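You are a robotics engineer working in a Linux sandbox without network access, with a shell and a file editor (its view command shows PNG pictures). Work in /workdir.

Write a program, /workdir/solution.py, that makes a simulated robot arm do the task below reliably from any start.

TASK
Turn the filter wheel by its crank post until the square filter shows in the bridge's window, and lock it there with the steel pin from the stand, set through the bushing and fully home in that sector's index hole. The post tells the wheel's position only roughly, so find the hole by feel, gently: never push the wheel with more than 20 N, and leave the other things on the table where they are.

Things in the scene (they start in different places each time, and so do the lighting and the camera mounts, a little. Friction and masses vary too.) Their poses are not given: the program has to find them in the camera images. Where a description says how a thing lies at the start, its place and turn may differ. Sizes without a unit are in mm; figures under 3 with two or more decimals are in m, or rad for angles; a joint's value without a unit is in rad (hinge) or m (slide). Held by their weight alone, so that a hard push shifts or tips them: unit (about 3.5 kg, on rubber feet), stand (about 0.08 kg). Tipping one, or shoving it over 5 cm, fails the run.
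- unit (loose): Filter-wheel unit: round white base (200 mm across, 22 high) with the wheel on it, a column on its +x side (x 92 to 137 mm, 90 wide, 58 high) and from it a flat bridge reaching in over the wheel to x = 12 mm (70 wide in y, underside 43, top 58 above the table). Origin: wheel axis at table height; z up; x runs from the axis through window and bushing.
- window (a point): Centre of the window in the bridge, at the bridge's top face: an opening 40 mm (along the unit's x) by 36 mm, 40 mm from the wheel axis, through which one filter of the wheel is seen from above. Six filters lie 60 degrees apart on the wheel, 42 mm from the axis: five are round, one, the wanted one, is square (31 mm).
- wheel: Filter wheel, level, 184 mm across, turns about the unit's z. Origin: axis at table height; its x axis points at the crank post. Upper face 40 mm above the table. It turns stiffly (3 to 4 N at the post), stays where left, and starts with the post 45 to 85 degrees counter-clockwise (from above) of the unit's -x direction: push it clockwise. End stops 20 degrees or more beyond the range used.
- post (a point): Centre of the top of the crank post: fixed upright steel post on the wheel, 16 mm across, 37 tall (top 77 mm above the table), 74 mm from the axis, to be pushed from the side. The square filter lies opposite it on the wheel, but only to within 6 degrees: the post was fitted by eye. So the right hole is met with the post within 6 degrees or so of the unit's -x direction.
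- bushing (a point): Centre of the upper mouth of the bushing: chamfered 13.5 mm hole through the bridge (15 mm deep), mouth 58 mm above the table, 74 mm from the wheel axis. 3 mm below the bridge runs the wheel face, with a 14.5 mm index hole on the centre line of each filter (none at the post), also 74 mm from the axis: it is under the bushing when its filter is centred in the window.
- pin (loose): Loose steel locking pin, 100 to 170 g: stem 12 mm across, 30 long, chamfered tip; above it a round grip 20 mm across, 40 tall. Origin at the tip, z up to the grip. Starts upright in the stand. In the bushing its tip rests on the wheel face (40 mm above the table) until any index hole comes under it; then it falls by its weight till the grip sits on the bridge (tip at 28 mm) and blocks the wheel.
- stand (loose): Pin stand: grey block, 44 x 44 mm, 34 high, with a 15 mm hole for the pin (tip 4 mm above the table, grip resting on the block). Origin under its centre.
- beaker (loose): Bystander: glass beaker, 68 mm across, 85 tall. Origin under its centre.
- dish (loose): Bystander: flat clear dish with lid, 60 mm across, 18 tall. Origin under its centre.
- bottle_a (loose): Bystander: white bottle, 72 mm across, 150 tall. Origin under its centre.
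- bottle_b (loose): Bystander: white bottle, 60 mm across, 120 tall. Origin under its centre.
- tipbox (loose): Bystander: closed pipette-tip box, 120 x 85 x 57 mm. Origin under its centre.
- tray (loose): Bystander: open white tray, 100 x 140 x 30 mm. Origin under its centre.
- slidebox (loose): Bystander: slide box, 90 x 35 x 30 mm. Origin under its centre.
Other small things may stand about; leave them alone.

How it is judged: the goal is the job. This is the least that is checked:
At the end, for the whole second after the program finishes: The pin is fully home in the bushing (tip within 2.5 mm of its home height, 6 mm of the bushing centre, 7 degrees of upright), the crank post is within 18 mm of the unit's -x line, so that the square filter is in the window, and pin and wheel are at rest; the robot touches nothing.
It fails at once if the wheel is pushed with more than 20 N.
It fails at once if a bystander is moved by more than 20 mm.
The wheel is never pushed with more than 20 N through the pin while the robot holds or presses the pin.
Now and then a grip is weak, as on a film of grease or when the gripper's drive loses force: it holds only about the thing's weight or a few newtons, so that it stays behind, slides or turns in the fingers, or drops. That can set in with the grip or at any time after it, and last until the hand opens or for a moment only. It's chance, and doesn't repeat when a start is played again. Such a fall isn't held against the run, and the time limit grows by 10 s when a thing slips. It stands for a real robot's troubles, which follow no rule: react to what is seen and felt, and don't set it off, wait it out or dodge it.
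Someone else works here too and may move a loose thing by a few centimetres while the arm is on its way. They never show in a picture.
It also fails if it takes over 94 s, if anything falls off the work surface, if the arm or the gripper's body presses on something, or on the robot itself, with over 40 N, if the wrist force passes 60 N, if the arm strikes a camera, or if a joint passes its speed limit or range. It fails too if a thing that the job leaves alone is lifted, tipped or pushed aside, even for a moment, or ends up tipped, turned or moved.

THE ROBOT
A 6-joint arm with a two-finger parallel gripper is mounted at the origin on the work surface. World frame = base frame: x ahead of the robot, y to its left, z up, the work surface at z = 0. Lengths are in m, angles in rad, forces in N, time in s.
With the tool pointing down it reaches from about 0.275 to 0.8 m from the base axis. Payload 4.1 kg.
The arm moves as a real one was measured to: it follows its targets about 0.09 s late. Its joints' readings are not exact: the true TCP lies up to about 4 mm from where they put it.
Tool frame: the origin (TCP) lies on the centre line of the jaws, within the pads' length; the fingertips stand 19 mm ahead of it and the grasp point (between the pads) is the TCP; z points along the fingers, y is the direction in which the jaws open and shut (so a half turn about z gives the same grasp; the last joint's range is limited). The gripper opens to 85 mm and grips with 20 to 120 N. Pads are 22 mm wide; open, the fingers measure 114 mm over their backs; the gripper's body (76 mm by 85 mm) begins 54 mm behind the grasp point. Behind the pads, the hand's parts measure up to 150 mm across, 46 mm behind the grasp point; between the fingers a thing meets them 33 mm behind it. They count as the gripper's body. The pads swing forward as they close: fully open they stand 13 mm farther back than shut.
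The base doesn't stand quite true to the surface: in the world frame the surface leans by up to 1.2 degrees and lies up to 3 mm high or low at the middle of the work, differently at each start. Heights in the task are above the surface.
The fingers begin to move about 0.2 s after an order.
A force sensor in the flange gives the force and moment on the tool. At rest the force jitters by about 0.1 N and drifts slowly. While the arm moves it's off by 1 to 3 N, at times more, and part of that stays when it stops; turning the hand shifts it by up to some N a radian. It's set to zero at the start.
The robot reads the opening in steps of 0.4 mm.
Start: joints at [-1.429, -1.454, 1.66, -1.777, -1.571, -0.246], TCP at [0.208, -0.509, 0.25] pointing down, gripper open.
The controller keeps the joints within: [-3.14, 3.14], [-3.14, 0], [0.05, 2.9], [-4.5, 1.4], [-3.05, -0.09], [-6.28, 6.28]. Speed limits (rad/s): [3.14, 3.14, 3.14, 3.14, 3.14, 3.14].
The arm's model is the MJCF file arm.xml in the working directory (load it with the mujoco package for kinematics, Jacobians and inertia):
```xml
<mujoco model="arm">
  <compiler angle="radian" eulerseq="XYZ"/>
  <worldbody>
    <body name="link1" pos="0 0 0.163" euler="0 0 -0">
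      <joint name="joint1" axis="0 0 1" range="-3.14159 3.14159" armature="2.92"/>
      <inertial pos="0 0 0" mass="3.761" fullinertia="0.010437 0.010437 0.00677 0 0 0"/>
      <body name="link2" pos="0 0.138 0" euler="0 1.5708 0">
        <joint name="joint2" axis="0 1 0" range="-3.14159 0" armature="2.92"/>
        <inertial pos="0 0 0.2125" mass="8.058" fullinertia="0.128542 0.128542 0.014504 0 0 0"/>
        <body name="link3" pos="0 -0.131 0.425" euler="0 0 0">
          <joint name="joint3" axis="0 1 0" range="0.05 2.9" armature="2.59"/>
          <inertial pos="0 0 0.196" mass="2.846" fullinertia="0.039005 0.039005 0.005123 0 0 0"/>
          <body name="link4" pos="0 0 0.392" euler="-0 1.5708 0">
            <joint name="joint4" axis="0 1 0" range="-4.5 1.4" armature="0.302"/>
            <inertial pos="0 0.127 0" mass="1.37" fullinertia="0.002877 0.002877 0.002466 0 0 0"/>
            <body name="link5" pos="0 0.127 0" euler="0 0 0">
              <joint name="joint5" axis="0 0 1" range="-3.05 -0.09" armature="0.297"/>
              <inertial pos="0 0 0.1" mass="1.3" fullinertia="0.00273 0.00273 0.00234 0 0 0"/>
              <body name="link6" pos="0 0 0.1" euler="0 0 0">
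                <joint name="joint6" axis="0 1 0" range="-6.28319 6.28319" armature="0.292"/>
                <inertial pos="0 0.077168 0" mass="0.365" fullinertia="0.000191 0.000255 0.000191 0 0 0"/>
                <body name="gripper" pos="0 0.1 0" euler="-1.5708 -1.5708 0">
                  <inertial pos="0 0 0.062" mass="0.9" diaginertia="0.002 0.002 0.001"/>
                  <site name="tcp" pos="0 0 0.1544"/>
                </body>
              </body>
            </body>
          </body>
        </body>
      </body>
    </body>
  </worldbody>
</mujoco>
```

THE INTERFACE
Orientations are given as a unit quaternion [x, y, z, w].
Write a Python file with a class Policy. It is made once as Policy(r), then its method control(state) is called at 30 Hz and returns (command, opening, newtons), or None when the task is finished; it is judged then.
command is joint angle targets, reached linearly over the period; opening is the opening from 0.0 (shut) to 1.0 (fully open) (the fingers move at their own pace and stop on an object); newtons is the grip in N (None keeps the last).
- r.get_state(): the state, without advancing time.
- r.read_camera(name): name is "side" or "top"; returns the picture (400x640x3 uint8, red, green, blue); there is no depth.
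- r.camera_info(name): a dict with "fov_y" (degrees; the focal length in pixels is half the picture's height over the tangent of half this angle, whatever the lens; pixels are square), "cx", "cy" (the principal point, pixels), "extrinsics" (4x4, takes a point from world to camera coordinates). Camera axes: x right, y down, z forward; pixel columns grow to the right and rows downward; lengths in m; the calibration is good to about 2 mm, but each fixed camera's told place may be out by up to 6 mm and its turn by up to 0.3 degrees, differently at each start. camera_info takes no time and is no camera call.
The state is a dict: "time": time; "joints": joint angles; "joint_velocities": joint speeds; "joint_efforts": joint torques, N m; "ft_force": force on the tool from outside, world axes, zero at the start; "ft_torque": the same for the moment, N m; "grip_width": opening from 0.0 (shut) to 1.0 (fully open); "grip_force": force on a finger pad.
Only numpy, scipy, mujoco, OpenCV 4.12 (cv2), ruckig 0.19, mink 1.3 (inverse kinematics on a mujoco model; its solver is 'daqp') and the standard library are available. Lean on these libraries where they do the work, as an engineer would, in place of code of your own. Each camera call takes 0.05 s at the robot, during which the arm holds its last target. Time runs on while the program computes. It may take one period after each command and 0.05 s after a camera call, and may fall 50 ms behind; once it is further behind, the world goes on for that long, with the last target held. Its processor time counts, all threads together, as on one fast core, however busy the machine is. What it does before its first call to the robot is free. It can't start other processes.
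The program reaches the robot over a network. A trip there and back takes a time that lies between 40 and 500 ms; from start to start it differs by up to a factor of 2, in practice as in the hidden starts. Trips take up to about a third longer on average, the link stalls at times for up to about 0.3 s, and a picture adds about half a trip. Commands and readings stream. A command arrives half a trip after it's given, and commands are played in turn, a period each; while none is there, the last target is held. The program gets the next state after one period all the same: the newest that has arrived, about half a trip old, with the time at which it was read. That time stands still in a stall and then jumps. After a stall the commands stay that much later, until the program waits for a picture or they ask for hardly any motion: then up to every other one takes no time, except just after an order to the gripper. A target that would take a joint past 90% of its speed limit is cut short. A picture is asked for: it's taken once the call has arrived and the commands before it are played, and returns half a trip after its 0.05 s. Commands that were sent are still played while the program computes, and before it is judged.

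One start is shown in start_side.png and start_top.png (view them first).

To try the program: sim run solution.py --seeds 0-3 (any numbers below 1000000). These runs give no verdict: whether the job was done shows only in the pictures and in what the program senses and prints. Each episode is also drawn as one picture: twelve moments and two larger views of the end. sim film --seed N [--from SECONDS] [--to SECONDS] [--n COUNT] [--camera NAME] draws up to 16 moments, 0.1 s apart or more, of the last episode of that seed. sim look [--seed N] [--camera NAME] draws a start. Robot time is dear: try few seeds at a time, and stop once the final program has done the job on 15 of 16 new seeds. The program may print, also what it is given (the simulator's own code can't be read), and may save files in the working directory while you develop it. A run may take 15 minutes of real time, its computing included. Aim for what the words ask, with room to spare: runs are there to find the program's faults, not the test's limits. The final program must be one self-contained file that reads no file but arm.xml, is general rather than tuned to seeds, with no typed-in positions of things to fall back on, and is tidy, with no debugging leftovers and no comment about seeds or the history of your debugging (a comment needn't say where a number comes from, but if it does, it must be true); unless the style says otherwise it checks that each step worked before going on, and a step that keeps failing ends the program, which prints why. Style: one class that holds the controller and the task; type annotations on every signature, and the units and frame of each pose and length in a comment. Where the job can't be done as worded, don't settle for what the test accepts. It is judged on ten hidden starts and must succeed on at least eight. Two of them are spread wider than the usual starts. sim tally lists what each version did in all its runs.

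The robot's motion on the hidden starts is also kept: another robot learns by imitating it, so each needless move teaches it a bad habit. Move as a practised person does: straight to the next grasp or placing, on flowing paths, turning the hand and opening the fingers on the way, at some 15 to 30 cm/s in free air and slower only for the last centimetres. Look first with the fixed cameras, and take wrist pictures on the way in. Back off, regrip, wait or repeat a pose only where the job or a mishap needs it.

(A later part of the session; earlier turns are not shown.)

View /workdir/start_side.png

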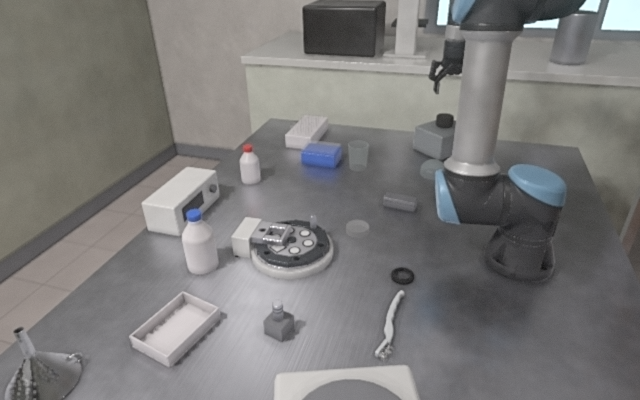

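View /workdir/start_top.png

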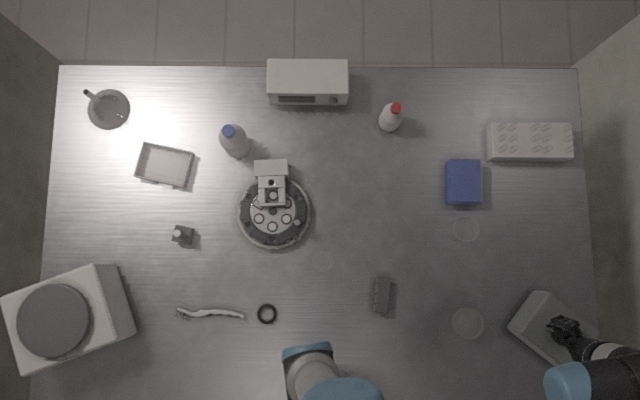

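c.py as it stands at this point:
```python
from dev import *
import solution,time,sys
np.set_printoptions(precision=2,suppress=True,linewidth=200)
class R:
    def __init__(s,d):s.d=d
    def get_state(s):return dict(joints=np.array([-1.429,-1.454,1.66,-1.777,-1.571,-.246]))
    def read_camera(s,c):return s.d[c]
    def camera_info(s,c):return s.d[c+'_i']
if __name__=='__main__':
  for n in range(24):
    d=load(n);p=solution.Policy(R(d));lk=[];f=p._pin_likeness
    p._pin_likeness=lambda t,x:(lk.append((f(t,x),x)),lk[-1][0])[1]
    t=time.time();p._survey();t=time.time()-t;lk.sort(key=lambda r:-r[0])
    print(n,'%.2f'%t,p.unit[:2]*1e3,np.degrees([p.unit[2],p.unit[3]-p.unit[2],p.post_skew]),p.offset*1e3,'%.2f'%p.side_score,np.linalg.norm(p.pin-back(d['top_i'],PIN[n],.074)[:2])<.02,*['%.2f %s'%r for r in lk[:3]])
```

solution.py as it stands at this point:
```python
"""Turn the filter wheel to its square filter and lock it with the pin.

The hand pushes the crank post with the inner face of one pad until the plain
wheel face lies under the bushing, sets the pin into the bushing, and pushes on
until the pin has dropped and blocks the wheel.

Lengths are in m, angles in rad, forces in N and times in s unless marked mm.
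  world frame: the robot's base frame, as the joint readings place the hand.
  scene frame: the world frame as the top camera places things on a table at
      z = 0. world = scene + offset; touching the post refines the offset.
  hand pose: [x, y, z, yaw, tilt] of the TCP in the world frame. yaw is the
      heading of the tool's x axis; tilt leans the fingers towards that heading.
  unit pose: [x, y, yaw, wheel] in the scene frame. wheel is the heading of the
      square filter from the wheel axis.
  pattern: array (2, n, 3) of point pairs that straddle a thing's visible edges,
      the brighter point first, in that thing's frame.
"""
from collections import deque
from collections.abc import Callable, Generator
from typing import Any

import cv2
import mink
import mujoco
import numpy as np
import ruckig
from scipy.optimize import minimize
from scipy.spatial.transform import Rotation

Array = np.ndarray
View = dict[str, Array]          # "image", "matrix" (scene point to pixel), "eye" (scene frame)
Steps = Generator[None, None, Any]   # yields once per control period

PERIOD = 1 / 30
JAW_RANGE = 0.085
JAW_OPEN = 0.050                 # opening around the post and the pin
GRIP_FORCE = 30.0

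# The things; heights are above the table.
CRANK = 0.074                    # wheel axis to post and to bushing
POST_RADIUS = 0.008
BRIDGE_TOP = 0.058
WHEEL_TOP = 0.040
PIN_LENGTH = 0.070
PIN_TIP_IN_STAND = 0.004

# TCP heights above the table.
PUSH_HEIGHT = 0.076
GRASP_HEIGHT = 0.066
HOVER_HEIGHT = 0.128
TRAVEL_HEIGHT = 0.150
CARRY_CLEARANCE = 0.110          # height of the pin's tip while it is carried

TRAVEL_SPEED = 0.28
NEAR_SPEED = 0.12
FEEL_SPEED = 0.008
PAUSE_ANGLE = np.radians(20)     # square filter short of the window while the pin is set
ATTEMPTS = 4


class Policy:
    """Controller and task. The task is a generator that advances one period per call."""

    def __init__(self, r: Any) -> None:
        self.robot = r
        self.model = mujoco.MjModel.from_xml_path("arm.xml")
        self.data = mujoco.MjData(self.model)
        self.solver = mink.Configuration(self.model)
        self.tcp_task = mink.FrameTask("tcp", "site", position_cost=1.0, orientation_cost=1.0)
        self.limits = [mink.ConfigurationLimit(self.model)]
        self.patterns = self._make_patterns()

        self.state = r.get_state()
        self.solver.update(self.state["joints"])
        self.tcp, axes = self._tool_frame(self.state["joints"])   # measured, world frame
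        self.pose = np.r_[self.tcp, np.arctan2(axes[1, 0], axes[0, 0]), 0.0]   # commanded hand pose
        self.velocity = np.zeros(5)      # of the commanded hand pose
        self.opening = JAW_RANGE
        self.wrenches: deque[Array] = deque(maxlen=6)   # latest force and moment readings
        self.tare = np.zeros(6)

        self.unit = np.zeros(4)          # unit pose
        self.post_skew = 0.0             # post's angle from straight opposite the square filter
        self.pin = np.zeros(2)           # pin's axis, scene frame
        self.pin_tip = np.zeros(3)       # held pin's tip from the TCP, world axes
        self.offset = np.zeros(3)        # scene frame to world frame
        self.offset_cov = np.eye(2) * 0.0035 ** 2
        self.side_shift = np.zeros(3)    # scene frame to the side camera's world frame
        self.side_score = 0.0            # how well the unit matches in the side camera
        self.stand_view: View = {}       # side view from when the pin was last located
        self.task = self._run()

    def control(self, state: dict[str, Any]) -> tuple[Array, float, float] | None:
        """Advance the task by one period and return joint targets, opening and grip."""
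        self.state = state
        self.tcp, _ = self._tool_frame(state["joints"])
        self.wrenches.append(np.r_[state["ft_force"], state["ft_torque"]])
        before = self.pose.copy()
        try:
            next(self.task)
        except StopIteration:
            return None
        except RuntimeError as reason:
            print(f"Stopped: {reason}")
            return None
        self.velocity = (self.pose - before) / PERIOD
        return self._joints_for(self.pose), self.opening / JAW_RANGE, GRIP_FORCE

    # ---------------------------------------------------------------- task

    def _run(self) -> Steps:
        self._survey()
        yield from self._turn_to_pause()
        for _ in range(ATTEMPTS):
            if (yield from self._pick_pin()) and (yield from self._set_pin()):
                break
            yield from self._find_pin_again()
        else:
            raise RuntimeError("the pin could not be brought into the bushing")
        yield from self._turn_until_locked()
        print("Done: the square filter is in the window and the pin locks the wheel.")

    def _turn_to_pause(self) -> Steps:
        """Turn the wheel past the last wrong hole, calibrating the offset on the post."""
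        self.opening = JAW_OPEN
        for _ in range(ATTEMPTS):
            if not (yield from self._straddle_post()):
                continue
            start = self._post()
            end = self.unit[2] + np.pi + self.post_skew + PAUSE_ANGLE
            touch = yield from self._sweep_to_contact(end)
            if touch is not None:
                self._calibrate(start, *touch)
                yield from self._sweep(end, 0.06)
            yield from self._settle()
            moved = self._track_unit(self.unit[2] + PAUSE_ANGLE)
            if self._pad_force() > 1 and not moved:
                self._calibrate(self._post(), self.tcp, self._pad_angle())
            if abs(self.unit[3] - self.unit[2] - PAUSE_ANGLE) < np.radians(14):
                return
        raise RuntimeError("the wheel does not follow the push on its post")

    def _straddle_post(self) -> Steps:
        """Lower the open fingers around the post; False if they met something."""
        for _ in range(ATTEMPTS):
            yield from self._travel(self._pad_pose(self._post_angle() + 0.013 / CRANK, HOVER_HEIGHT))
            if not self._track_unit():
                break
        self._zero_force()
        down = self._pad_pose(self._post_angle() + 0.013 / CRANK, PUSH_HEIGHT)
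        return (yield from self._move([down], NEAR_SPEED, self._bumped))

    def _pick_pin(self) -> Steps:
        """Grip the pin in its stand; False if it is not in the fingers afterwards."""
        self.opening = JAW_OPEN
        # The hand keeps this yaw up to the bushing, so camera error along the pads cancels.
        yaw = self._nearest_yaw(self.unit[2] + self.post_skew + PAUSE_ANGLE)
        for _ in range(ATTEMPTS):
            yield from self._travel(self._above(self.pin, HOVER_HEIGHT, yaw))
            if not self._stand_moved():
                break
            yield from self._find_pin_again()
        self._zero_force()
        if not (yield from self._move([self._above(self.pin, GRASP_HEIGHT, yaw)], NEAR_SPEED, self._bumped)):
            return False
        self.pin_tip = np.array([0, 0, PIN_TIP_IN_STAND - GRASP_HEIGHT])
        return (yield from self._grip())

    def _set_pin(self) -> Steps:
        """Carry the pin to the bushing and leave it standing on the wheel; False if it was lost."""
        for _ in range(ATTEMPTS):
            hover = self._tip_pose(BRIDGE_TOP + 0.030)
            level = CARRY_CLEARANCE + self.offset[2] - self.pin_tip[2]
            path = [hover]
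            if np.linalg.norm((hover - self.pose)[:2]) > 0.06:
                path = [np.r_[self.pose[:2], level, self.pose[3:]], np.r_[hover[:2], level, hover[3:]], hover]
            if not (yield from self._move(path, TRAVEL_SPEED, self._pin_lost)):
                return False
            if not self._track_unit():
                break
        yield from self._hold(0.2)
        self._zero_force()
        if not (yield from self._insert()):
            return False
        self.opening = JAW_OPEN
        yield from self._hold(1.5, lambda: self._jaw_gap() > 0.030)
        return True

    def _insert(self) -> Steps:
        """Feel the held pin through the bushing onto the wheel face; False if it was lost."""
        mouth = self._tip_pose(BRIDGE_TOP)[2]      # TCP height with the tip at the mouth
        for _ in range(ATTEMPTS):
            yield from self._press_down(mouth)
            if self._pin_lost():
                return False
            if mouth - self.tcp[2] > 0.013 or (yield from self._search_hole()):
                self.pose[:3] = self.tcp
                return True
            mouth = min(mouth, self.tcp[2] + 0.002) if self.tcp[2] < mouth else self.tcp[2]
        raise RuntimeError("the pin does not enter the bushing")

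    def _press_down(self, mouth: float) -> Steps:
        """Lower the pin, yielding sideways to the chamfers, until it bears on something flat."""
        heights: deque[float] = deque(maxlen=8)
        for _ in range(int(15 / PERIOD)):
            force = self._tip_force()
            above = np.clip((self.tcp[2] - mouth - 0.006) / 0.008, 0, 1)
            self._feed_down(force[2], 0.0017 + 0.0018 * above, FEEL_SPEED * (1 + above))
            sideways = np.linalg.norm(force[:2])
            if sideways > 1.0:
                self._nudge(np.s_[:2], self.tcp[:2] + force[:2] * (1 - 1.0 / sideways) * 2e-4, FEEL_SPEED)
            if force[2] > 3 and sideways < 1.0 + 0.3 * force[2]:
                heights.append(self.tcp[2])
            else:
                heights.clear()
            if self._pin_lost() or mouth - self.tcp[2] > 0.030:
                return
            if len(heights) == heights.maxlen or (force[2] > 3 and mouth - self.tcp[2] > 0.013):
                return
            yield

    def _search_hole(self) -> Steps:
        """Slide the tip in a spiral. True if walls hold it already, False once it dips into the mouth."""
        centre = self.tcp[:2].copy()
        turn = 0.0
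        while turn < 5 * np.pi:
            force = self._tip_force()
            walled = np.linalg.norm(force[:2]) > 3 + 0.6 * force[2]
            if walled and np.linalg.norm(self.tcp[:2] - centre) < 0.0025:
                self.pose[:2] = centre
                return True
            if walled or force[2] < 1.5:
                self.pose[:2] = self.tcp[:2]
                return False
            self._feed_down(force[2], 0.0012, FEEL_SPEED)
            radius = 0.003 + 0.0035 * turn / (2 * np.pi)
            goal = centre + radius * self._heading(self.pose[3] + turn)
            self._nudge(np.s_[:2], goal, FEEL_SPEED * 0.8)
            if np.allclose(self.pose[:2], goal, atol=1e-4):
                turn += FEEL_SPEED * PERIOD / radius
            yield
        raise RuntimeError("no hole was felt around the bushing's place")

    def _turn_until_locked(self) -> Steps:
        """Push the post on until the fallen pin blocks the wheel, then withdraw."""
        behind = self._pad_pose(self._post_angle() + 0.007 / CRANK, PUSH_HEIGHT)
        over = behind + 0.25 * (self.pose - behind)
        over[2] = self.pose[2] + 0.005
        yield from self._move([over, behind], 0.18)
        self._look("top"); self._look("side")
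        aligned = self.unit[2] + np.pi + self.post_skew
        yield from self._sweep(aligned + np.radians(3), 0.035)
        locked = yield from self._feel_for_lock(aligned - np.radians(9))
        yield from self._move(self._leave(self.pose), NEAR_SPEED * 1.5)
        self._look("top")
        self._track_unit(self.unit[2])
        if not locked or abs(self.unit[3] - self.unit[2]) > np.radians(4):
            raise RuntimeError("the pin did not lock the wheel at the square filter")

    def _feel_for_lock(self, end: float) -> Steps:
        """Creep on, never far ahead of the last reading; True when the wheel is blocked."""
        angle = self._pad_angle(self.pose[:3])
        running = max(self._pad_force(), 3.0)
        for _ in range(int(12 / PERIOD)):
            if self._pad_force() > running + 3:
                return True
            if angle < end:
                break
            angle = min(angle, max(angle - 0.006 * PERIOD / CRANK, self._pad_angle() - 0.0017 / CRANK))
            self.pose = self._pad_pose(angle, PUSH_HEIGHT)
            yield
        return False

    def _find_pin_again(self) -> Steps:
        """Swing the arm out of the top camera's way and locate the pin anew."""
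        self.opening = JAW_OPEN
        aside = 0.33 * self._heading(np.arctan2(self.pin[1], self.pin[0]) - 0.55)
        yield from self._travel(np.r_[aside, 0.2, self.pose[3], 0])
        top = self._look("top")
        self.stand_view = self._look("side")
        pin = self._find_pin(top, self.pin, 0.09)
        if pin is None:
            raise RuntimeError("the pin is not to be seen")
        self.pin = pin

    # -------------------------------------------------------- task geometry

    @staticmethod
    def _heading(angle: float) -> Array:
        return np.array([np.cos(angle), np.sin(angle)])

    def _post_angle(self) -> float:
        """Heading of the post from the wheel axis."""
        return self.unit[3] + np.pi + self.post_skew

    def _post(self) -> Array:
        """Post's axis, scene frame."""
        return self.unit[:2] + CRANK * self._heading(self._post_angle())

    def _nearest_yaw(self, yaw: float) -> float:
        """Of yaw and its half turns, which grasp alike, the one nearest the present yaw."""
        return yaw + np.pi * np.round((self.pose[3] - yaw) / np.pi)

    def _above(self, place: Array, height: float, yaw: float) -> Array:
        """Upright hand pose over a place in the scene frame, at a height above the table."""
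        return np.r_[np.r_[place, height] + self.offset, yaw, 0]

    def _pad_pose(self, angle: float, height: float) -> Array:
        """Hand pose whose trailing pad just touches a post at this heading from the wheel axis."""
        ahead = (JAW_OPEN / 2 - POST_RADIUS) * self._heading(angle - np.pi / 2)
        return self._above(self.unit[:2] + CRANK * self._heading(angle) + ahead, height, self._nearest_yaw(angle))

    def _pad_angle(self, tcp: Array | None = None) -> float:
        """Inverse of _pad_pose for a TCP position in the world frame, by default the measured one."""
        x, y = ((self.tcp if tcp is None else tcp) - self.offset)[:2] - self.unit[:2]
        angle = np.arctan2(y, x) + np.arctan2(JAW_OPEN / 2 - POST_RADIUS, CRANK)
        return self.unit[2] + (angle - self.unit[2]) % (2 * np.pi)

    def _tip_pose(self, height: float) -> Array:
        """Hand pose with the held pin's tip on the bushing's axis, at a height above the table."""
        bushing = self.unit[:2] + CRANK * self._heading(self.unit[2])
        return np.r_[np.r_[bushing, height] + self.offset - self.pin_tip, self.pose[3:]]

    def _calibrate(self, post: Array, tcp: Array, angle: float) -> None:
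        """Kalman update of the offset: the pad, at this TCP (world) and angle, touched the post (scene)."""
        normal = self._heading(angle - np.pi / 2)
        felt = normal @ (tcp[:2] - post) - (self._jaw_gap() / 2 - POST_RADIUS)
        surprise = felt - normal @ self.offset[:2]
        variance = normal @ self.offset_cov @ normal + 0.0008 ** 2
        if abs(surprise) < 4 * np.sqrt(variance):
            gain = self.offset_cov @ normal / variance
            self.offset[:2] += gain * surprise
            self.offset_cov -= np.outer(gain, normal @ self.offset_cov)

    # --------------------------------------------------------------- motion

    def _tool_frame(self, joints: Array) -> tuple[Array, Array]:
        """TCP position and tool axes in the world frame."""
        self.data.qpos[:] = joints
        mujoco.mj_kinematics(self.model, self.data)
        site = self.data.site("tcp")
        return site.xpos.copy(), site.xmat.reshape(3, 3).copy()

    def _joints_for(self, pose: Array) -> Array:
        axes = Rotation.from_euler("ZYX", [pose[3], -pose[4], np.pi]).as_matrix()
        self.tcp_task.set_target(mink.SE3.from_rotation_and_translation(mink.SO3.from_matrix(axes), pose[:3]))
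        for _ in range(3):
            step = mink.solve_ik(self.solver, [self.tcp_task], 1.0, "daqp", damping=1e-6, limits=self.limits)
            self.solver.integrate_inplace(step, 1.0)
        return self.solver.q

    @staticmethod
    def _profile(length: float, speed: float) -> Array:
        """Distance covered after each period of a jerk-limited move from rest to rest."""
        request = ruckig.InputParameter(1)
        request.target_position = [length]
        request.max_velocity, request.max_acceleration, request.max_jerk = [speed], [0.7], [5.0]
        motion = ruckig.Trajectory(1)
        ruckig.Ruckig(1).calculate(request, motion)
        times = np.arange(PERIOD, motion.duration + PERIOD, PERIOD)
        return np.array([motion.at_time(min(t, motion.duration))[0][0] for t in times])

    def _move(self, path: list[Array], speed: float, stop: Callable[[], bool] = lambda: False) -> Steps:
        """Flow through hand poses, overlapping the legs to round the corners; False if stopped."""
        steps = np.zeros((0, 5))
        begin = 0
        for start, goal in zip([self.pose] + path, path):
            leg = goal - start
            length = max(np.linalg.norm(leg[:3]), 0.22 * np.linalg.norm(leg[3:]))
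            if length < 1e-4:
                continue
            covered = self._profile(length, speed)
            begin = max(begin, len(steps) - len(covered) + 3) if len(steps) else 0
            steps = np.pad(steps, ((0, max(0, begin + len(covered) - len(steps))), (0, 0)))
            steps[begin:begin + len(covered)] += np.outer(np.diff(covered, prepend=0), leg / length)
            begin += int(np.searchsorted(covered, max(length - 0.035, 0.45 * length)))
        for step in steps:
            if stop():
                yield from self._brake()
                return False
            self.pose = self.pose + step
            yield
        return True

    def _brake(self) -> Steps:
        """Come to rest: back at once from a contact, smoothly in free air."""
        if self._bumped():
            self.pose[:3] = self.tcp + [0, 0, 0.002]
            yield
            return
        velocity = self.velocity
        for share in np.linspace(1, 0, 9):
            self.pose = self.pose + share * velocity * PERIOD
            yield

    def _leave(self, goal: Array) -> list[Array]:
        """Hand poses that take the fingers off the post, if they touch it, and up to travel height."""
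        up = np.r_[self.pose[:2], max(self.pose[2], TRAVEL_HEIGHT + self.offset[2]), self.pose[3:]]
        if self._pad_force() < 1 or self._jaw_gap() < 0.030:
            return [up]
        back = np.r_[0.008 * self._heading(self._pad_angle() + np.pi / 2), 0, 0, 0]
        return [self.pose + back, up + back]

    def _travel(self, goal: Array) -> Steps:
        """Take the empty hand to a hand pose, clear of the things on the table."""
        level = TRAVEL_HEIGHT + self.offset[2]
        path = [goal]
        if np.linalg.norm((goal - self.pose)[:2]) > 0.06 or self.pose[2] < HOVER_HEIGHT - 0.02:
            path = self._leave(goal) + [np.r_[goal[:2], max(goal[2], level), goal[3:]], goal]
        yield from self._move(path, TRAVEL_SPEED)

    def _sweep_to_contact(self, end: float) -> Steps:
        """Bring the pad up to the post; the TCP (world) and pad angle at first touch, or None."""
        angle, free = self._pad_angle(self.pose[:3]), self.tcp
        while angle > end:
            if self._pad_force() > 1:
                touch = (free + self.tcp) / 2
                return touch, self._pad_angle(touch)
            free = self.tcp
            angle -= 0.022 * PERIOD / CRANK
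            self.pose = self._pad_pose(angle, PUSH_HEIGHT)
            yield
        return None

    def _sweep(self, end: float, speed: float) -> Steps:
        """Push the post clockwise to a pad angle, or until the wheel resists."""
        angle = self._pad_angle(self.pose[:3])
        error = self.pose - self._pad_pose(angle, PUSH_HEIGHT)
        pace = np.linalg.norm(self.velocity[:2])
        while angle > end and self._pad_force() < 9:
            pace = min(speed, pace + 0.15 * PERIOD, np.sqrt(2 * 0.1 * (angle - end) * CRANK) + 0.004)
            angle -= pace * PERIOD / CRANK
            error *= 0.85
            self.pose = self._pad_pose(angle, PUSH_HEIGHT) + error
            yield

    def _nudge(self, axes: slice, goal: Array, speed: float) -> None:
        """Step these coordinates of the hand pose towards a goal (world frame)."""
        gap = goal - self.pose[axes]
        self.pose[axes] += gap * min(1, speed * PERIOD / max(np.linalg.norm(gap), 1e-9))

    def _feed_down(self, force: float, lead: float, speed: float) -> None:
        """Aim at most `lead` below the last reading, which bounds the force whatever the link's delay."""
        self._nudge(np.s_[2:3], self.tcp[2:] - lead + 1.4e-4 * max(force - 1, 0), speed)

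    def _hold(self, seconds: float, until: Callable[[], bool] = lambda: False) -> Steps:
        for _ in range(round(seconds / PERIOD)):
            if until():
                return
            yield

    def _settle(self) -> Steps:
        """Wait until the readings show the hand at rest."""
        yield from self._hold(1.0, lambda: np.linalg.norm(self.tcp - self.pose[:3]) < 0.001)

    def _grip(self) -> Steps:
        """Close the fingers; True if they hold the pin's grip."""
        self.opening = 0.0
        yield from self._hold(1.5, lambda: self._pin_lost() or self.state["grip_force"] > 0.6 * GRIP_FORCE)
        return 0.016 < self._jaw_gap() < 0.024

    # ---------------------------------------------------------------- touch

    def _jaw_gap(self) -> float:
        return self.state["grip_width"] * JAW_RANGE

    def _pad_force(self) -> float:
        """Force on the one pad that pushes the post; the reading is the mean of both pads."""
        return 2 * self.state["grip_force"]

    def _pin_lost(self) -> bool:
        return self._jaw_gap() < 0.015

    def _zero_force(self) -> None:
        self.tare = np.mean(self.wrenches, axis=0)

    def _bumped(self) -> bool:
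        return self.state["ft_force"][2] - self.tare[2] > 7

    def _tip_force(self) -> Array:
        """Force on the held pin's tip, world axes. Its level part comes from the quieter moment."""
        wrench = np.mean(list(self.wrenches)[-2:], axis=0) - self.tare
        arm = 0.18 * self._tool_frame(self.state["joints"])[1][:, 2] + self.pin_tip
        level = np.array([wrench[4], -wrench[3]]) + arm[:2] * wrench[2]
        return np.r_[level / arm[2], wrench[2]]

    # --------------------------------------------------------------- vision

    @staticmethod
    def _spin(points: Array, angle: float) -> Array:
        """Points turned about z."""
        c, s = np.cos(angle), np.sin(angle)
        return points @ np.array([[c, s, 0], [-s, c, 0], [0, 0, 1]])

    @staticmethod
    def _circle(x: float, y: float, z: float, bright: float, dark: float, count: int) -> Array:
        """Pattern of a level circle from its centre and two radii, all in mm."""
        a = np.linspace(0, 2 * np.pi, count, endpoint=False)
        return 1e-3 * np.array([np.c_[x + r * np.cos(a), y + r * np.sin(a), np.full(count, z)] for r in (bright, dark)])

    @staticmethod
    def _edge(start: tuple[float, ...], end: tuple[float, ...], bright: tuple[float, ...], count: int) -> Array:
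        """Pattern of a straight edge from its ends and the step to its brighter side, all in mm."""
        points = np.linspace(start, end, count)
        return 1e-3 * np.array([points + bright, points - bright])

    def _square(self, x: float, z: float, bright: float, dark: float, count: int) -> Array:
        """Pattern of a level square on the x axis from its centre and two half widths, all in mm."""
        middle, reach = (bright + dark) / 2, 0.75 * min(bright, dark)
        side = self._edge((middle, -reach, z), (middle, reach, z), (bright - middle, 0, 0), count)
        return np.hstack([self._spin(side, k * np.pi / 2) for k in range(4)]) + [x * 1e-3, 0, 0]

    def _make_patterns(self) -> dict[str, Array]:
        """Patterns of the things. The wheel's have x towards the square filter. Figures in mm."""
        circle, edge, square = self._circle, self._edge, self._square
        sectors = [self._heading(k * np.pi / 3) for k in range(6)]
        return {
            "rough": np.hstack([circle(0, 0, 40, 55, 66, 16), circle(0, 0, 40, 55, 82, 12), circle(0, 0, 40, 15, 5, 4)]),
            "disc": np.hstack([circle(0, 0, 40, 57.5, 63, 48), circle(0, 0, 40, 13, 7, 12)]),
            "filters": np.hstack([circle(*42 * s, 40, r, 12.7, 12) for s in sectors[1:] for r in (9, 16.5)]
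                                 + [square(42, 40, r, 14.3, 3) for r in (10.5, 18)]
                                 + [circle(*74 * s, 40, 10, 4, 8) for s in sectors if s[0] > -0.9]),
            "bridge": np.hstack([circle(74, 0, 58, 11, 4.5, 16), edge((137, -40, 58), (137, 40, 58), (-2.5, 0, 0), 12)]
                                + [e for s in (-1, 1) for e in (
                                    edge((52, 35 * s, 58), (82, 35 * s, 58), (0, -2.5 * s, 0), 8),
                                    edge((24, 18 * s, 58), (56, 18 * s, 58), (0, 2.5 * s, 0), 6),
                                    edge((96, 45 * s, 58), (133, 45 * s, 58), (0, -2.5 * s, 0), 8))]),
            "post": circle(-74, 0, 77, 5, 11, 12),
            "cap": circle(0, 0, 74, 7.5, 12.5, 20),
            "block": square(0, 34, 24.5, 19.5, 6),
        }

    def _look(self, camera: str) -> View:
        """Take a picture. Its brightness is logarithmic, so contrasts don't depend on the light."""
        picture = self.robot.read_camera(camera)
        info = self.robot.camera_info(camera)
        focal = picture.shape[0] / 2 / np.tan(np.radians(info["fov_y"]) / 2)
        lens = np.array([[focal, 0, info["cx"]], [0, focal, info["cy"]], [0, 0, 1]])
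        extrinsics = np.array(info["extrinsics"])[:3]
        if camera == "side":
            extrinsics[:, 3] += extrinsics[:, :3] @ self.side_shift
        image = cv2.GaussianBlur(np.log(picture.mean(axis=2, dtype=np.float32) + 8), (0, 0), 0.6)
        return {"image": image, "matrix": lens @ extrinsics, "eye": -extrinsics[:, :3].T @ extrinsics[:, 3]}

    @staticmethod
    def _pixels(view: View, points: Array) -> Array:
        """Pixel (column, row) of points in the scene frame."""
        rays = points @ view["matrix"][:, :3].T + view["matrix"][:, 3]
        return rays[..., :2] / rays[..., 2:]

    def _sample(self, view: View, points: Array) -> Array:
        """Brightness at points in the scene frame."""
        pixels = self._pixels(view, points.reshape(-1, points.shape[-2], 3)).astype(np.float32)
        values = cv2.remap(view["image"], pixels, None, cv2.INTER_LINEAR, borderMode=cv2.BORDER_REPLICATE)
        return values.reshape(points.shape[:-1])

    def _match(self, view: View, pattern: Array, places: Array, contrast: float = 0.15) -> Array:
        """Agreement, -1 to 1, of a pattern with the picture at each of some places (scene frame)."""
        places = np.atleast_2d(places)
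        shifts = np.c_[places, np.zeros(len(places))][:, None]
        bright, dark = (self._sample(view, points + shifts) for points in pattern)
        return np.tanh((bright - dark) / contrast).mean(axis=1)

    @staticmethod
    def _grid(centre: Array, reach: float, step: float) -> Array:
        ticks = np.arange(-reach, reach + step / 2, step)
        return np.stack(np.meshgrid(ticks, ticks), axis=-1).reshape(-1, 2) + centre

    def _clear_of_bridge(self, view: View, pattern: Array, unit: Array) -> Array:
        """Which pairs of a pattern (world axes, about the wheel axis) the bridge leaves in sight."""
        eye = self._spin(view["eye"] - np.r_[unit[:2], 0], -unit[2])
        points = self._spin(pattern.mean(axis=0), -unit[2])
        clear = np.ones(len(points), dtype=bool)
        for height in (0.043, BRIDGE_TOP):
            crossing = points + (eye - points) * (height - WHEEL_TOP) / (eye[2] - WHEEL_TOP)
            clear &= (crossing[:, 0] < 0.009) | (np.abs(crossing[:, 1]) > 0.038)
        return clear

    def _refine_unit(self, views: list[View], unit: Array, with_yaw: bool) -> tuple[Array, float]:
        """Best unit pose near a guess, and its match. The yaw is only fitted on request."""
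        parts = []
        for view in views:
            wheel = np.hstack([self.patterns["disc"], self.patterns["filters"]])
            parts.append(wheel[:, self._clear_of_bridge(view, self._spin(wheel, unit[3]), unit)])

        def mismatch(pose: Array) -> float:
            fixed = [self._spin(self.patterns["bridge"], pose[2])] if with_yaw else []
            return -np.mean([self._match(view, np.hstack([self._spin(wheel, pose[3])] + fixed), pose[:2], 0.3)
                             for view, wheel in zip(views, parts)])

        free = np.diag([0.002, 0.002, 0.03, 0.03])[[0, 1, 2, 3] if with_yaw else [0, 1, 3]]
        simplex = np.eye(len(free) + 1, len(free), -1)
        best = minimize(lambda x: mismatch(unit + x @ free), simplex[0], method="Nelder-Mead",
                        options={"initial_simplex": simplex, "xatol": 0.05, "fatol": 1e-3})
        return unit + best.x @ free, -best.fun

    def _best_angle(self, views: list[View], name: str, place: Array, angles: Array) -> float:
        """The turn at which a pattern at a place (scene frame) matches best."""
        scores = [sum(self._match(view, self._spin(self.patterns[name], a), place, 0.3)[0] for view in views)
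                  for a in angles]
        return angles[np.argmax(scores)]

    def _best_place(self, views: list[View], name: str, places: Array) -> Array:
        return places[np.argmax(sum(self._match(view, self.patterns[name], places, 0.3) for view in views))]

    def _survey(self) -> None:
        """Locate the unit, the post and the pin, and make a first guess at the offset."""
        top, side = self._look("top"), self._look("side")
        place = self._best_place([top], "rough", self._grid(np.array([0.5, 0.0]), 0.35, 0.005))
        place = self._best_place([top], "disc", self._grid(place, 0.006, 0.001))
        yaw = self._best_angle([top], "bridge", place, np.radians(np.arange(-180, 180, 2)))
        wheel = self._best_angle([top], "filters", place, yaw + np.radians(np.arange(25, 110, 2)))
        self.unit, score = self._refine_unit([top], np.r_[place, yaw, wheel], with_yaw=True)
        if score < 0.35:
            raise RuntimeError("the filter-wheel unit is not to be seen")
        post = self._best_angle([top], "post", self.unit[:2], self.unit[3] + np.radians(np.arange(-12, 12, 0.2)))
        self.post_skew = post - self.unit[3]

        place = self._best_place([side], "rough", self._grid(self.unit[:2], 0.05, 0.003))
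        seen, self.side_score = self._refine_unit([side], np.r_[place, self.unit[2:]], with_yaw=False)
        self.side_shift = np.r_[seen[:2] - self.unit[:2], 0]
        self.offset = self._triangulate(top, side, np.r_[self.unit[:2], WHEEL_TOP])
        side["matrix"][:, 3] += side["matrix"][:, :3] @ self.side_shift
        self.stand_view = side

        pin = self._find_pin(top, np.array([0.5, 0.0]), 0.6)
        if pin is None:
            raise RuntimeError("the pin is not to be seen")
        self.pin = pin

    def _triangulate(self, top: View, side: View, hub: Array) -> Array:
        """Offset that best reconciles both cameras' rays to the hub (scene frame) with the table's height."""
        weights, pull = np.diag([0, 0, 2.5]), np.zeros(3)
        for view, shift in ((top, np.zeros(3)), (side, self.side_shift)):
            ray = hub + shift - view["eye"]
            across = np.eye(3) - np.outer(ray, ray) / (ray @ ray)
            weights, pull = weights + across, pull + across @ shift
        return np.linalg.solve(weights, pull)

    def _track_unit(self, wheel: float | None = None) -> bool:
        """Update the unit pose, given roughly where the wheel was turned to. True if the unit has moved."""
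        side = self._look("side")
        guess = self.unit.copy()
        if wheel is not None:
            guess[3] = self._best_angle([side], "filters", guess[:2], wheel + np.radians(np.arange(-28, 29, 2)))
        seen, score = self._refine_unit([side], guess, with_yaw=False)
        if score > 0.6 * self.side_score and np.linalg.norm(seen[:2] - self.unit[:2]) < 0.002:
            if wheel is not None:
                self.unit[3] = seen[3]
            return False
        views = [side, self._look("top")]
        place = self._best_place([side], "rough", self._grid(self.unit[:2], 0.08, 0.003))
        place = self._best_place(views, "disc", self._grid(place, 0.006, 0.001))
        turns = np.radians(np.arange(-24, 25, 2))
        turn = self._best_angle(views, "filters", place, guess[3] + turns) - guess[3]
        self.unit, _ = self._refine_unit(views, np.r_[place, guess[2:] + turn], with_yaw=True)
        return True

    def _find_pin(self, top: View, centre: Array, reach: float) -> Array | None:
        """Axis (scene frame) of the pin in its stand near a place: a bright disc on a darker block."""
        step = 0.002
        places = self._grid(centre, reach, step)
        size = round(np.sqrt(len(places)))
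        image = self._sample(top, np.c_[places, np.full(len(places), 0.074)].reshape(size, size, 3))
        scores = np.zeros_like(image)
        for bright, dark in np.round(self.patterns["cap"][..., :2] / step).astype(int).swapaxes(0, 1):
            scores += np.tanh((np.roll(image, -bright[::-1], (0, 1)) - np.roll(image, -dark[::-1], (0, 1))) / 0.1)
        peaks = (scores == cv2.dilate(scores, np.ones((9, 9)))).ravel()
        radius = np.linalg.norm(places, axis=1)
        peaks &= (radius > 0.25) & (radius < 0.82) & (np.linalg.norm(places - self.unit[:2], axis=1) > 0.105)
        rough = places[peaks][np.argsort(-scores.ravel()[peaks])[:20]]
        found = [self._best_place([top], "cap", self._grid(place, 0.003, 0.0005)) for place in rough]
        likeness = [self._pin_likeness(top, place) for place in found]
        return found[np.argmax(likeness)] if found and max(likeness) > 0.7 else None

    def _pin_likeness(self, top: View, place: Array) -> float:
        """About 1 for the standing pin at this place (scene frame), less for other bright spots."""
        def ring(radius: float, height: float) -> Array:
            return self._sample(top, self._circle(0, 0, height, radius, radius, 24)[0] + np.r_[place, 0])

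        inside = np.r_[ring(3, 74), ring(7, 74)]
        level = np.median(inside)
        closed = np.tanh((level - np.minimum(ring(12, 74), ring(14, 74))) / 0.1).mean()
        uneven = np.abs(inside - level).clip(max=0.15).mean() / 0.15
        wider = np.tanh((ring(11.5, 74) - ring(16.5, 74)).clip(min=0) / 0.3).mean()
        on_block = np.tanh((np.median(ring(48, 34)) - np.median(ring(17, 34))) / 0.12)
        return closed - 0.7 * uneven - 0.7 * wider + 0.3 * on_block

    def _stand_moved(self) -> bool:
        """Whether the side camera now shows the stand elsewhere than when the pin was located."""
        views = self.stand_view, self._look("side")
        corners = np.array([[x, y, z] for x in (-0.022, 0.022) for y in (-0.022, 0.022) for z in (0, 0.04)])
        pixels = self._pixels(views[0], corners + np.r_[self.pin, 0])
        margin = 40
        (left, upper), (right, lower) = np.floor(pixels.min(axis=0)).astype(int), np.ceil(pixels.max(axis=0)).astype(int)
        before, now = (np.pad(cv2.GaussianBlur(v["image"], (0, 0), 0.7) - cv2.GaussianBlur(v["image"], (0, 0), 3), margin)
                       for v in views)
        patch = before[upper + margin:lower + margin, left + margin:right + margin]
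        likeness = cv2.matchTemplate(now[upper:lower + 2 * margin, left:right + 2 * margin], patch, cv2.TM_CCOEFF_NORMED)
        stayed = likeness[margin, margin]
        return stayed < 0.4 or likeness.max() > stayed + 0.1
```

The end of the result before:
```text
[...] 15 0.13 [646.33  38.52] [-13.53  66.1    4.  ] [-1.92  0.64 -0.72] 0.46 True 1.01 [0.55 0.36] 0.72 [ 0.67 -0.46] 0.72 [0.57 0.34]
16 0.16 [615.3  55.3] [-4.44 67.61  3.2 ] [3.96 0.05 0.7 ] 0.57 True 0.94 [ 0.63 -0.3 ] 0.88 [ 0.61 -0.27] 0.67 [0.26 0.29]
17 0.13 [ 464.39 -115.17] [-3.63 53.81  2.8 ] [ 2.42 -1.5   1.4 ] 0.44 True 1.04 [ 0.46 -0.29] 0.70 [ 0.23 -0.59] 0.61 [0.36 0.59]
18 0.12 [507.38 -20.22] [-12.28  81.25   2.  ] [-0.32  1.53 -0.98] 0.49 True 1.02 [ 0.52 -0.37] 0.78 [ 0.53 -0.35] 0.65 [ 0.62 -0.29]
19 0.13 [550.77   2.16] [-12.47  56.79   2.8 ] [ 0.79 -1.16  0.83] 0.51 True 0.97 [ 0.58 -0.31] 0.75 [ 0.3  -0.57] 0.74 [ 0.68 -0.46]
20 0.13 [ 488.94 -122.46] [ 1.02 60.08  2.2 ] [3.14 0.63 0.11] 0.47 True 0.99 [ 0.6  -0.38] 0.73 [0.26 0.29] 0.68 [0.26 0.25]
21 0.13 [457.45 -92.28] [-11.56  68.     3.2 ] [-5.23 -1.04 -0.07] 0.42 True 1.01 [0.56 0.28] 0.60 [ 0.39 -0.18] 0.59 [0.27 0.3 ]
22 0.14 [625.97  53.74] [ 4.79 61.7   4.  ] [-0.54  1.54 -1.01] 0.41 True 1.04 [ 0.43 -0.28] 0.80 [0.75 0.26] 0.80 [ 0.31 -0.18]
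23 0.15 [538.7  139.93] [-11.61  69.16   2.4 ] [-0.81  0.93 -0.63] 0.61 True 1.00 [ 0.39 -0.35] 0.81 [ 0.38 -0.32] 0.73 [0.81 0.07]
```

```bash
cd /workdir; cat > c2.py <<'E'
from c import *
from scipy.optimize import minimize
rows=[];t=[]
for n in range(24):
    d=load(n);p=solution.Policy(R(d));lk=[];f=p._pin_likeness
    p._pin_likeness=lambda t,x:(lk.append(x),f(t,x))[1]
    p._survey();top=p._look('top')
    for x in lk:
        ring=lambda r,h:p._sample(top,p._circle(0,0,h,r,r,24)[0]+np.r_[x,0])
        ins=np.r_[ring(3,74),ring(7,74)];lv=np.median(ins);o=np.minimum(ring(12,74),ring(14,74))
        rows.append([n,np.linalg.norm(x-p.pin)<.003,np.tanh((lv-o)/.1).mean(),np.tanh((lv-o)/.3).mean(),np.abs(ins-lv).clip(max=.15).mean()/.15,np.tanh((ring(11.5,74)-ring(16.5,74)).clip(min=0)/.3).mean(),np.tanh((np.median(ring(48,34))-np.median(ring(17,34)))/.12),np.tanh((np.median(ring(8,74))-np.median(ring(12,74)))/.2),np.tanh((lv-np.median(ring(30,74)))/.2)])
    out=[]
    for a,b,k in((5,11,.3),(6.5,9.5,.3),(6,10,1)):
        M=p._circle(0,0,77,a,b,32);x=minimize(lambda x:-p._match(top,M,p._post()+x*1e-3,k)[0],[0,0],method='Nelder-Mead',options=dict(initial_simplex=[[0,0],[1,0],[0,1]])).x*1e-3+p._post()-p.unit[:2]
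        out.append((np.hypot(*x)*1e3,np.degrees(np.arctan2(-x[1],-x[0])-p.unit[3])))
    print(n,np.ravel(out));t.append(rect(d,'top',p._post(),0,.077,.025,.00025))
sheet([np.clip(x*1.6,0,255).astype('u1') for x in t],8,'pics/z.png')
A=np.array(rows,float);T=A[:,1]>0;print(A[T,2:].min(0),A[T,2:].mean(0),A[T,2:].max(0))
for w in([1,0,-.7,-.7,.3,0,0],[.5,.5,-.7,-.7,.3,0,.2],[.5,0,-.7,-.7,.3,.5,.2],[.5,0,-.7,-1,.3,.4,.3],[.5,0,-1,-1,.3,.5,.3]):
    s=A[:,2:]@w;print(w,s[T].min().round(2),np.sort(s[~T])[-4:],np.sort([s[T&(A[:,0]==n)].max()-s[~T&(A[:,0]==n)].max() for n in range(24)])[:4])
E
python c2.py
```

View /workdir/pics/z.png

```text
0 [76.2   3.49 75.55  3.66 75.57  3.96]
1 [74.47  4.04 74.23  4.27 74.2   4.29]
2 [76.91  3.5  76.34  3.8  76.35  3.83]
3 [74.62  2.66 74.09  2.82 74.65  2.92]
4 [73.52  3.55 73.56  4.02 73.42  3.68]
5 [78.7   4.04 77.83  4.18 77.37  4.46]
6 [75.73  3.76 75.3   4.02 74.86  4.  ]
7 [76.91  3.34 76.16  3.43 76.    3.12]
8 [75.1   3.75 74.26  3.7  74.5   3.81]
9 [73.98  3.8  74.13  3.68 74.07  3.92]
10 [76.57  4.59 75.92  4.83 75.51  4.6 ]
11 [74.35  3.01 74.11  2.96 74.01  2.98]
12 [78.54  2.63 78.3   2.25 77.81  2.23]
13 [75.28  3.98 74.82  3.96 74.86  4.14]
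14 [71.37  3.17 72.64  3.35 72.38  2.96]
15 [76.67  3.97 75.95  4.02 75.75  3.93]
16 [75.36  3.55 74.93  3.6  74.8   3.63]
17 [73.1   2.74 73.85  2.91 73.84  3.02]
18 [73.64  2.26 74.01  2.62 74.03  2.25]
19 [75.37  3.45 74.92  3.46 74.74  3.32]
20 [72.01  2.73 72.61  2.92 73.03  3.13]
21 [72.83  3.48 73.27  3.04 73.59  3.36]
22 [75.11  3.26 74.8   3.14 74.6   3.24]
23 [76.75  2.51 76.25  2.77 75.78  2.64]
[0.88 0.64 0.19 0.03 0.78 0.51 0.24] [0.97 0.82 0.28 0.08 0.96 0.85 0.57] [1.   0.93 0.39 0.17 1.   0.97 0.95]
[1, 0, -0.7, -0.7, 0.3, 0, 0] 0.92 [0.81 0.84 0.88 0.88] [0.04 0.06 0.19 0.2 ]
[0.5, 0.5, -0.7, -0.7, 0.3, 0, 0.2] 0.88 [0.81 0.81 0.81 0.82] [0.13 0.15 0.17 0.17]
[0.5, 0, -0.7, -0.7, 0.3, 0.5, 0.2] 0.86 [0.86 0.86 0.87 0.89] [0.09 0.13 0.17 0.17]
[0.5, 0, -0.7, -1, 0.3, 0.4, 0.3] 0.85 [0.8  0.81 0.81 0.81] [0.08 0.09 0.15 0.17]
[0.5, 0, -1, -1, 0.3, 0.5, 0.3] 0.83 [0.8  0.82 0.82 0.82] [0.06 0.09 0.17 0.17]
```

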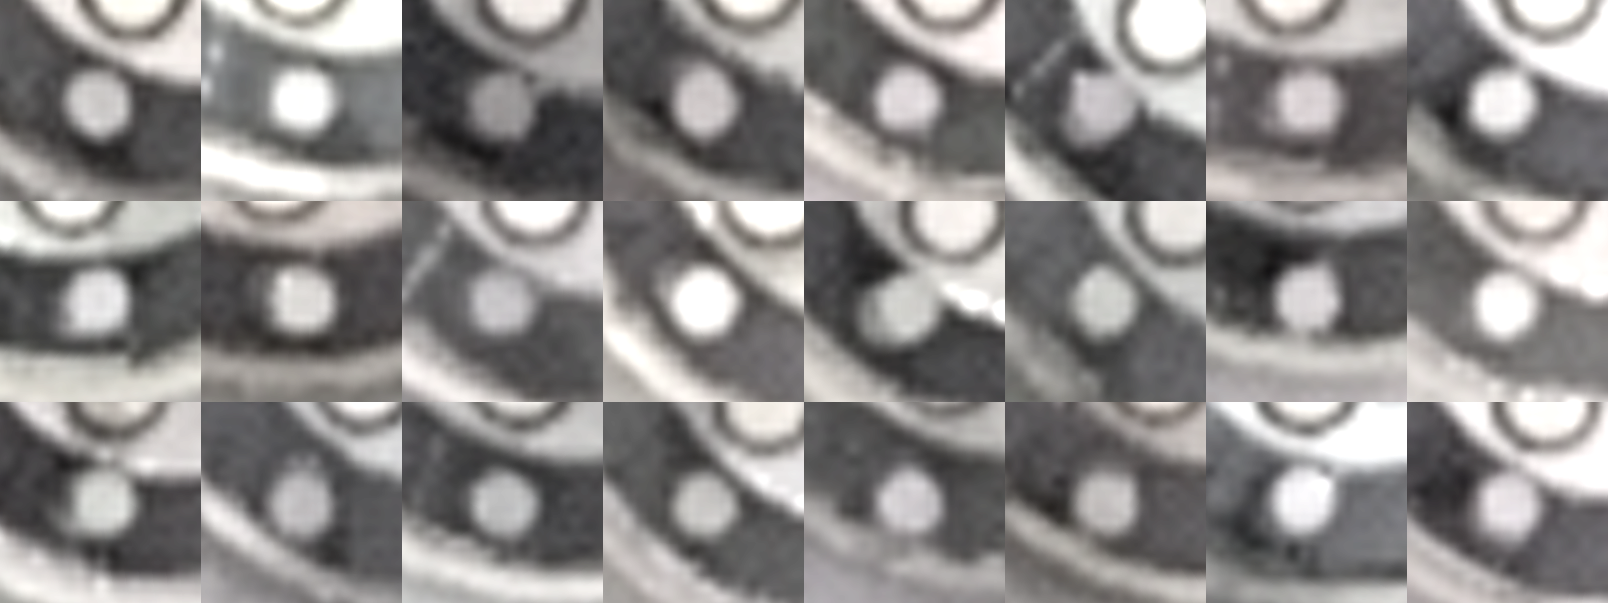

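```bash
cd /workdir; cat > c2.py <<'E'
from c import *
rows=[];X=[]
for n in range(24):
    d=load(n);p=solution.Policy(R(d));lk=[];f=p._pin_likeness
    p._pin_likeness=lambda t,x:(lk.append(x),f(t,x))[1]
    p._survey();top=p._look('top')
    for x in lk:
        ring=lambda r,h:p._sample(top,p._circle(0,0,h,r,r,24)[0]+np.r_[x,0])
        ins=np.r_[ring(3,74),ring(7,74)];lv=np.median(ins);o=np.minimum(ring(12,74),ring(14,74))
        rad=(ring(8.5,74)-ring(11.5,74))/3;m=ring(10,74);tan=(np.roll(m,1)-np.roll(m,-1))/5.2
        pr=np.array([ring(r,74) for r in np.arange(4,17)]);g=pr[:-2]-pr[2:];rr=5+g.argmax(0)
        rows.append([n,np.linalg.norm(x-p.pin)<.003,np.tanh((lv-o)/.2).mean(),np.abs(ins-lv).clip(max=.15).mean()/.15,np.tanh((np.median(ring(48,34))-np.median(ring(17,34)))/.12),np.tanh((lv-np.median(ring(30,74)))/.2),(rad/np.sqrt(rad**2+tan**2+.01**2)).mean(),(abs(rr-10)<=1).mean()]);X.append(x)
A=np.array(rows,float);T=A[:,1]>0;print(A[T,2:].min(0),A[T,2:].mean(0),A[T,2:].max(0));X=np.array(X)
for w in([0,0,0,0,0,1],[.5,0,.3,0,0,1],[.5,-.5,.3,.2,0,1],[.5,-.5,.3,.2,.5,.7],[.3,-.5,.3,.2,0,.7]):
    s=A[:,2:]@w;print(w,s[T].min().round(2),np.sort(s[~T])[-4:],np.sort([s[T&(A[:,0]==n)].max()-s[~T&(A[:,0]==n)].max() for n in range(24)])[:4])
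k=np.argsort(-s*~T)[:6];print(np.c_[A[k],X[k]])
E
python c2.py
```

```text
[0.76 0.19 0.78 0.24 0.81 0.67] [0.91 0.28 0.96 0.57 0.94 0.86] [0.98 0.39 1.   0.95 0.98 1.  ]
[0, 0, 0, 0, 0, 1] 0.67 [0.67 0.71 0.71 0.75] [-0.08  0.08  0.12  0.12]
[0.5, 0, 0.3, 0, 0, 1] 1.38 [1.23 1.24 1.26 1.35] [0.14 0.18 0.3  0.34]
[0.5, -0.5, 0.3, 0.2, 0, 1] 1.33 [1.16 1.17 1.18 1.21] [0.18 0.23 0.28 0.33]
[0.5, -0.5, 0.3, 0.2, 0.5, 0.7] 1.52 [1.32 1.32 1.36 1.39] [0.29 0.3  0.32 0.35]
[0.3, -0.5, 0.3, 0.2, 0, 0.7] 0.97 [0.86 0.88 0.9  0.93] [0.08 0.12 0.17 0.2 ]
[[14.    0.    0.67  0.24  1.    0.98  0.66  0.5   0.67 -0.46]
 [ 0.    0.    0.56  0.27  1.    0.91  0.59  0.54  0.68  0.31]
 [19.    0.    0.66  0.18  0.96  0.55  0.68  0.54  0.68 -0.46]
 [15.    0.    0.61  0.15  0.94  0.32  0.63  0.58  0.57  0.34]
 [ 7.    0.    0.53  0.14  0.74  0.98  0.6   0.5   0.67 -0.47]
 [18.    0.    0.59  0.23  0.71  0.86  0.58  0.58  0.21 -0.5 ]]
```

```bash
cd /workdir; python - <<'E'
s=open('solution.py').read()
a=s.index('        inside = np.r_[ring(3');b=s.index('    def _stand_moved')
s=s[:a]+'''        inside = np.r_[ring(3, 74), ring(7, 74)]
        level = np.median(inside)
        uneven = np.abs(inside - level).clip(max=0.15).mean() / 0.15
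        enclosed = np.tanh((level - np.minimum(ring(12, 74), ring(14, 74))) / 0.2).mean()
        bright = np.tanh((level - np.median(ring(30, 74))) / 0.2)
        on_block = np.tanh((np.median(ring(48, 34)) - np.median(ring(17, 34))) / 0.12)
        rim = ring(10, 74)
        across, along = (ring(8.5, 74) - ring(11.5, 74)) / 3, (np.roll(rim, 1) - np.roll(rim, -1)) / 5.2
        round_rim = np.mean(across / np.sqrt(across ** 2 + along ** 2 + 1e-4))
        profile = np.array([ring(radius, 74) for radius in range(4, 17)])
        right_size = np.mean(np.abs(5 + np.argmax(profile[:-2] - profile[2:], axis=0) - 10) <= 1)
        return 0.3 * (enclosed + round_rim - uneven) + 0.4 * right_size + 0.18 * on_block + 0.12 * bright

'''+s[b:]
s=s.replace('max(likeness) > 0.7 ','max(likeness) > 0.78 ').replace('circle(-74, 0, 77, 5, 11, 12)','circle(-74, 0, 77, 6.5, 9.5, 32)').replace('''            "block": square(0, 34, 24.5, 19.5, 6),\n''','')
open('solution.py','w').write(s)
E
cat > wrap.py <<'E'

import pickle, functools, inspect
np.set_printoptions(precision=1,suppress=True,linewidth=200)
Base=Policy
class Rec:
    def __init__(s,r):s.r=r;s.pics=[];s.p=None
    def get_state(s):return s.r.get_state()
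    def camera_info(s,c):return s.r.camera_info(c)
    def read_camera(s,c):
        im=s.r.read_camera(c);s.pics.append({'c':c,c:im,c+'_i':s.r.camera_info(c),'p':s.p.pose.copy(),'tag':s.p.tag(),'t':s.p.state['time'],'unit':s.p.unit.copy(),'pin':s.p.pin.copy(),'off':s.p.offset.copy(),'shift':s.p.side_shift.copy(),'skew':s.p.post_skew});return im
class Policy(Base):
    def __init__(s,r):
        s.log=[];s.last='';s.stack=[];s.rec=Rec(r);s.rec.p=s;super().__init__(s.rec)
    def tag(s):return s.last
    def control(s,st):
        try: out=super().control(st)
        except Exception:
            import traceback;print(traceback.format_exc());out=None
        g=s.task;n=[]
        while g is not None:n.append(g.gi_code.co_name.strip('_'));g=g.gi_yieldfrom
        s.last='/'.join(n[1:]);s.log.append((s.last,st,s.pose.copy(),s.tcp.copy(),s._tip_force(),s.opening))
        if out is None:pickle.dump((s.log,s.rec.pics),open('data/run_%d.pkl'%(int(s.rec.pics[0]['top_i']['extrinsics'][0,3]*1e7)%100000),'wb'));print('id',int(s.rec.pics[0]['top_i']['extrinsics'][0,3]*1e7)%100000)
        return out
    def say(s,*a):print('%.1f'%s.state['time'],*a)
    def _calibrate(s,*a):
        o=s.offset*1e3;super()._calibrate(*a);s.say('calib',o,s.offset*1e3)
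    def _track_unit(s,*a):
        u=s.unit.copy();m=super()._track_unit(*a)
        if m or a:s.say('track',m,(s.unit-u)[:2]*1e3,np.degrees([s.unit[2]-u[2],s.unit[3]-s.unit[2]]))
        return m
    def _stand_moved(s):
        m=super()._stand_moved()
        if m:s.say('STAND MOVED')
        return m
    def _find_pin_again(s):
        p=s.pin.copy();s.say('REFIND');r=yield from super()._find_pin_again();s.say('refound',(s.pin-p)*1e3);return r
    def _press_down(s,*a):
        r=yield from super()._press_down(*a);s.say('pressed',(s.tcp-s._tip_pose(BRIDGE_TOP)[:3])*1e3,s._tip_force());return r
    def _search_hole(s,*a):
        r=yield from super()._search_hole(*a);s.say('search',r,(s.tcp-s._tip_pose(BRIDGE_TOP)[:3])*1e3);return r
    def _feel_for_lock(s,*a):
        r=yield from super()._feel_for_lock(*a);s.say('lock',r,'%.1f'%np.degrees(s._pad_angle()-s.unit[2]-np.pi-s.post_skew));return r
E
cat > go.sh <<'E'
cat solution.py wrap.py > dbg.py; sim run dbg.py --seeds $1 > last.txt; cat last.txt | grep -v 'printed:' | sed 's/peaks (.*limit)//'
python - <<'P'
import re,os
for m in re.finditer(r'seed (\d+): (?:(?!\nseed ).)*?\n\s+id (\d+)',open('last.txt').read(),re.S): os.replace(f'data/run_{m[2]}.pkl',f'data/r{m[1]}.pkl')
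P
E
cat > plog.py <<'E'
import pickle,sys,numpy as np
np.set_printoptions(precision=1,suppress=True,linewidth=200,floatmode='fixed')
L,P=pickle.load(open(f'data/r{sys.argv[1]}.pkl','rb'));step=int(sys.argv[2]);a,b=map(float,sys.argv[3:5]) if len(sys.argv)>3 else(0,99);last=None
for i,(t,s,p,m,f,o) in enumerate(L):
    if a<=s['time']<=b and(i%step==0 or t!=last):print(t[-22:],'%.2f'%s['time'],p[:3]*1e3,(p[:3]-m)*1e3,'F',f,'%.1f %.2f'%(s['grip_width']*85,s['grip_force']))
    last=t
E
bash go.sh 0-2
```

```text
seed 0: ran (27.72 s, 0.23 s of it while the program computed)
  : {'wrist_N': 13.54, 'joint_speed': 0.32}
    5.1 calib [-3.4 -0.1 -0.4] [-2.9 -0.4 -0.4]
    6.7 track False [0. 0.] [ 0.  17.8]
    6.7 calib [-2.9 -0.4 -0.4] [-4.3 -3.7 -0.4]
    20.0 pressed [  0.   0. -22.] [-0.9  0.2  5.2]
    24.8 lock True -2.5
    25.8 track False [0. 0.] [ 0.  -2.1]
    Done: the square filter is in the window and the pin locks the wheel.
    id 49288
seed 1: ran (26.68 s, 0.18 s of it while the program computed)
  : {'wrist_N': 10.5, 'joint_speed': 0.3}
    4.9 calib [ 0.1 -0.5  0.3] [ 6.6 -1.7  0.3]
    6.1 track False [0. 0.] [ 0.  15.6]
    6.1 calib [ 6.6 -1.7  0.3] [ 5.6 -9.5  0.3]
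    19.3 pressed [  2.3   0.2 -22.6] [-0.6  0.4  4.5]
    23.9 lock True -1.9
    24.9 track False [0. 0.] [ 0.  -2.7]
    Done: the square filter is in the window and the pin locks the wheel.
    id 67376
seed 2: ran (33.66 s, 0.15 s of it while the program computed)
  : {'wrist_N': 10.84, 'joint_speed': 0.29}; upsets: ['unit was moved 19 mm at 3.4 s']
    3.7 track True [16.4 -8.3] [-0.  66.4]
    7.1 calib [ 0.5  1.5 -0.7] [-1.7  2.9 -0.7]
    8.5 track False [0. 0.] [ 0.  16.5]
    8.5 calib [-1.7  2.9 -0.7] [-4.8 -2.5 -0.7]
    22.6 pressed [ -0.2  -0.7 -11.9] [-3.2  0.2 11.7]
    23.8 search False [ -1.7  -2.9 -11.7]
    24.4 pressed [ -1.1  -1.7 -11.7] [-0.5 -1.3  7.3]
    25.0 search True [ -3.   -2.1 -11.7]
    30.5 lock True -1.7
    31.5 track False [0. 0.] [ 0.  -2.7]
    Done: the square filter is in the window and the pin locks the wheel.
    id 35122
seed 0 drawn, picture: /workdir/pics/film_28_0.png
seed 1 drawn, picture: /workdir/pics/film_28_1.png
seed 2 drawn, picture: /workdir/pics/film_28_2.png
3 run
```

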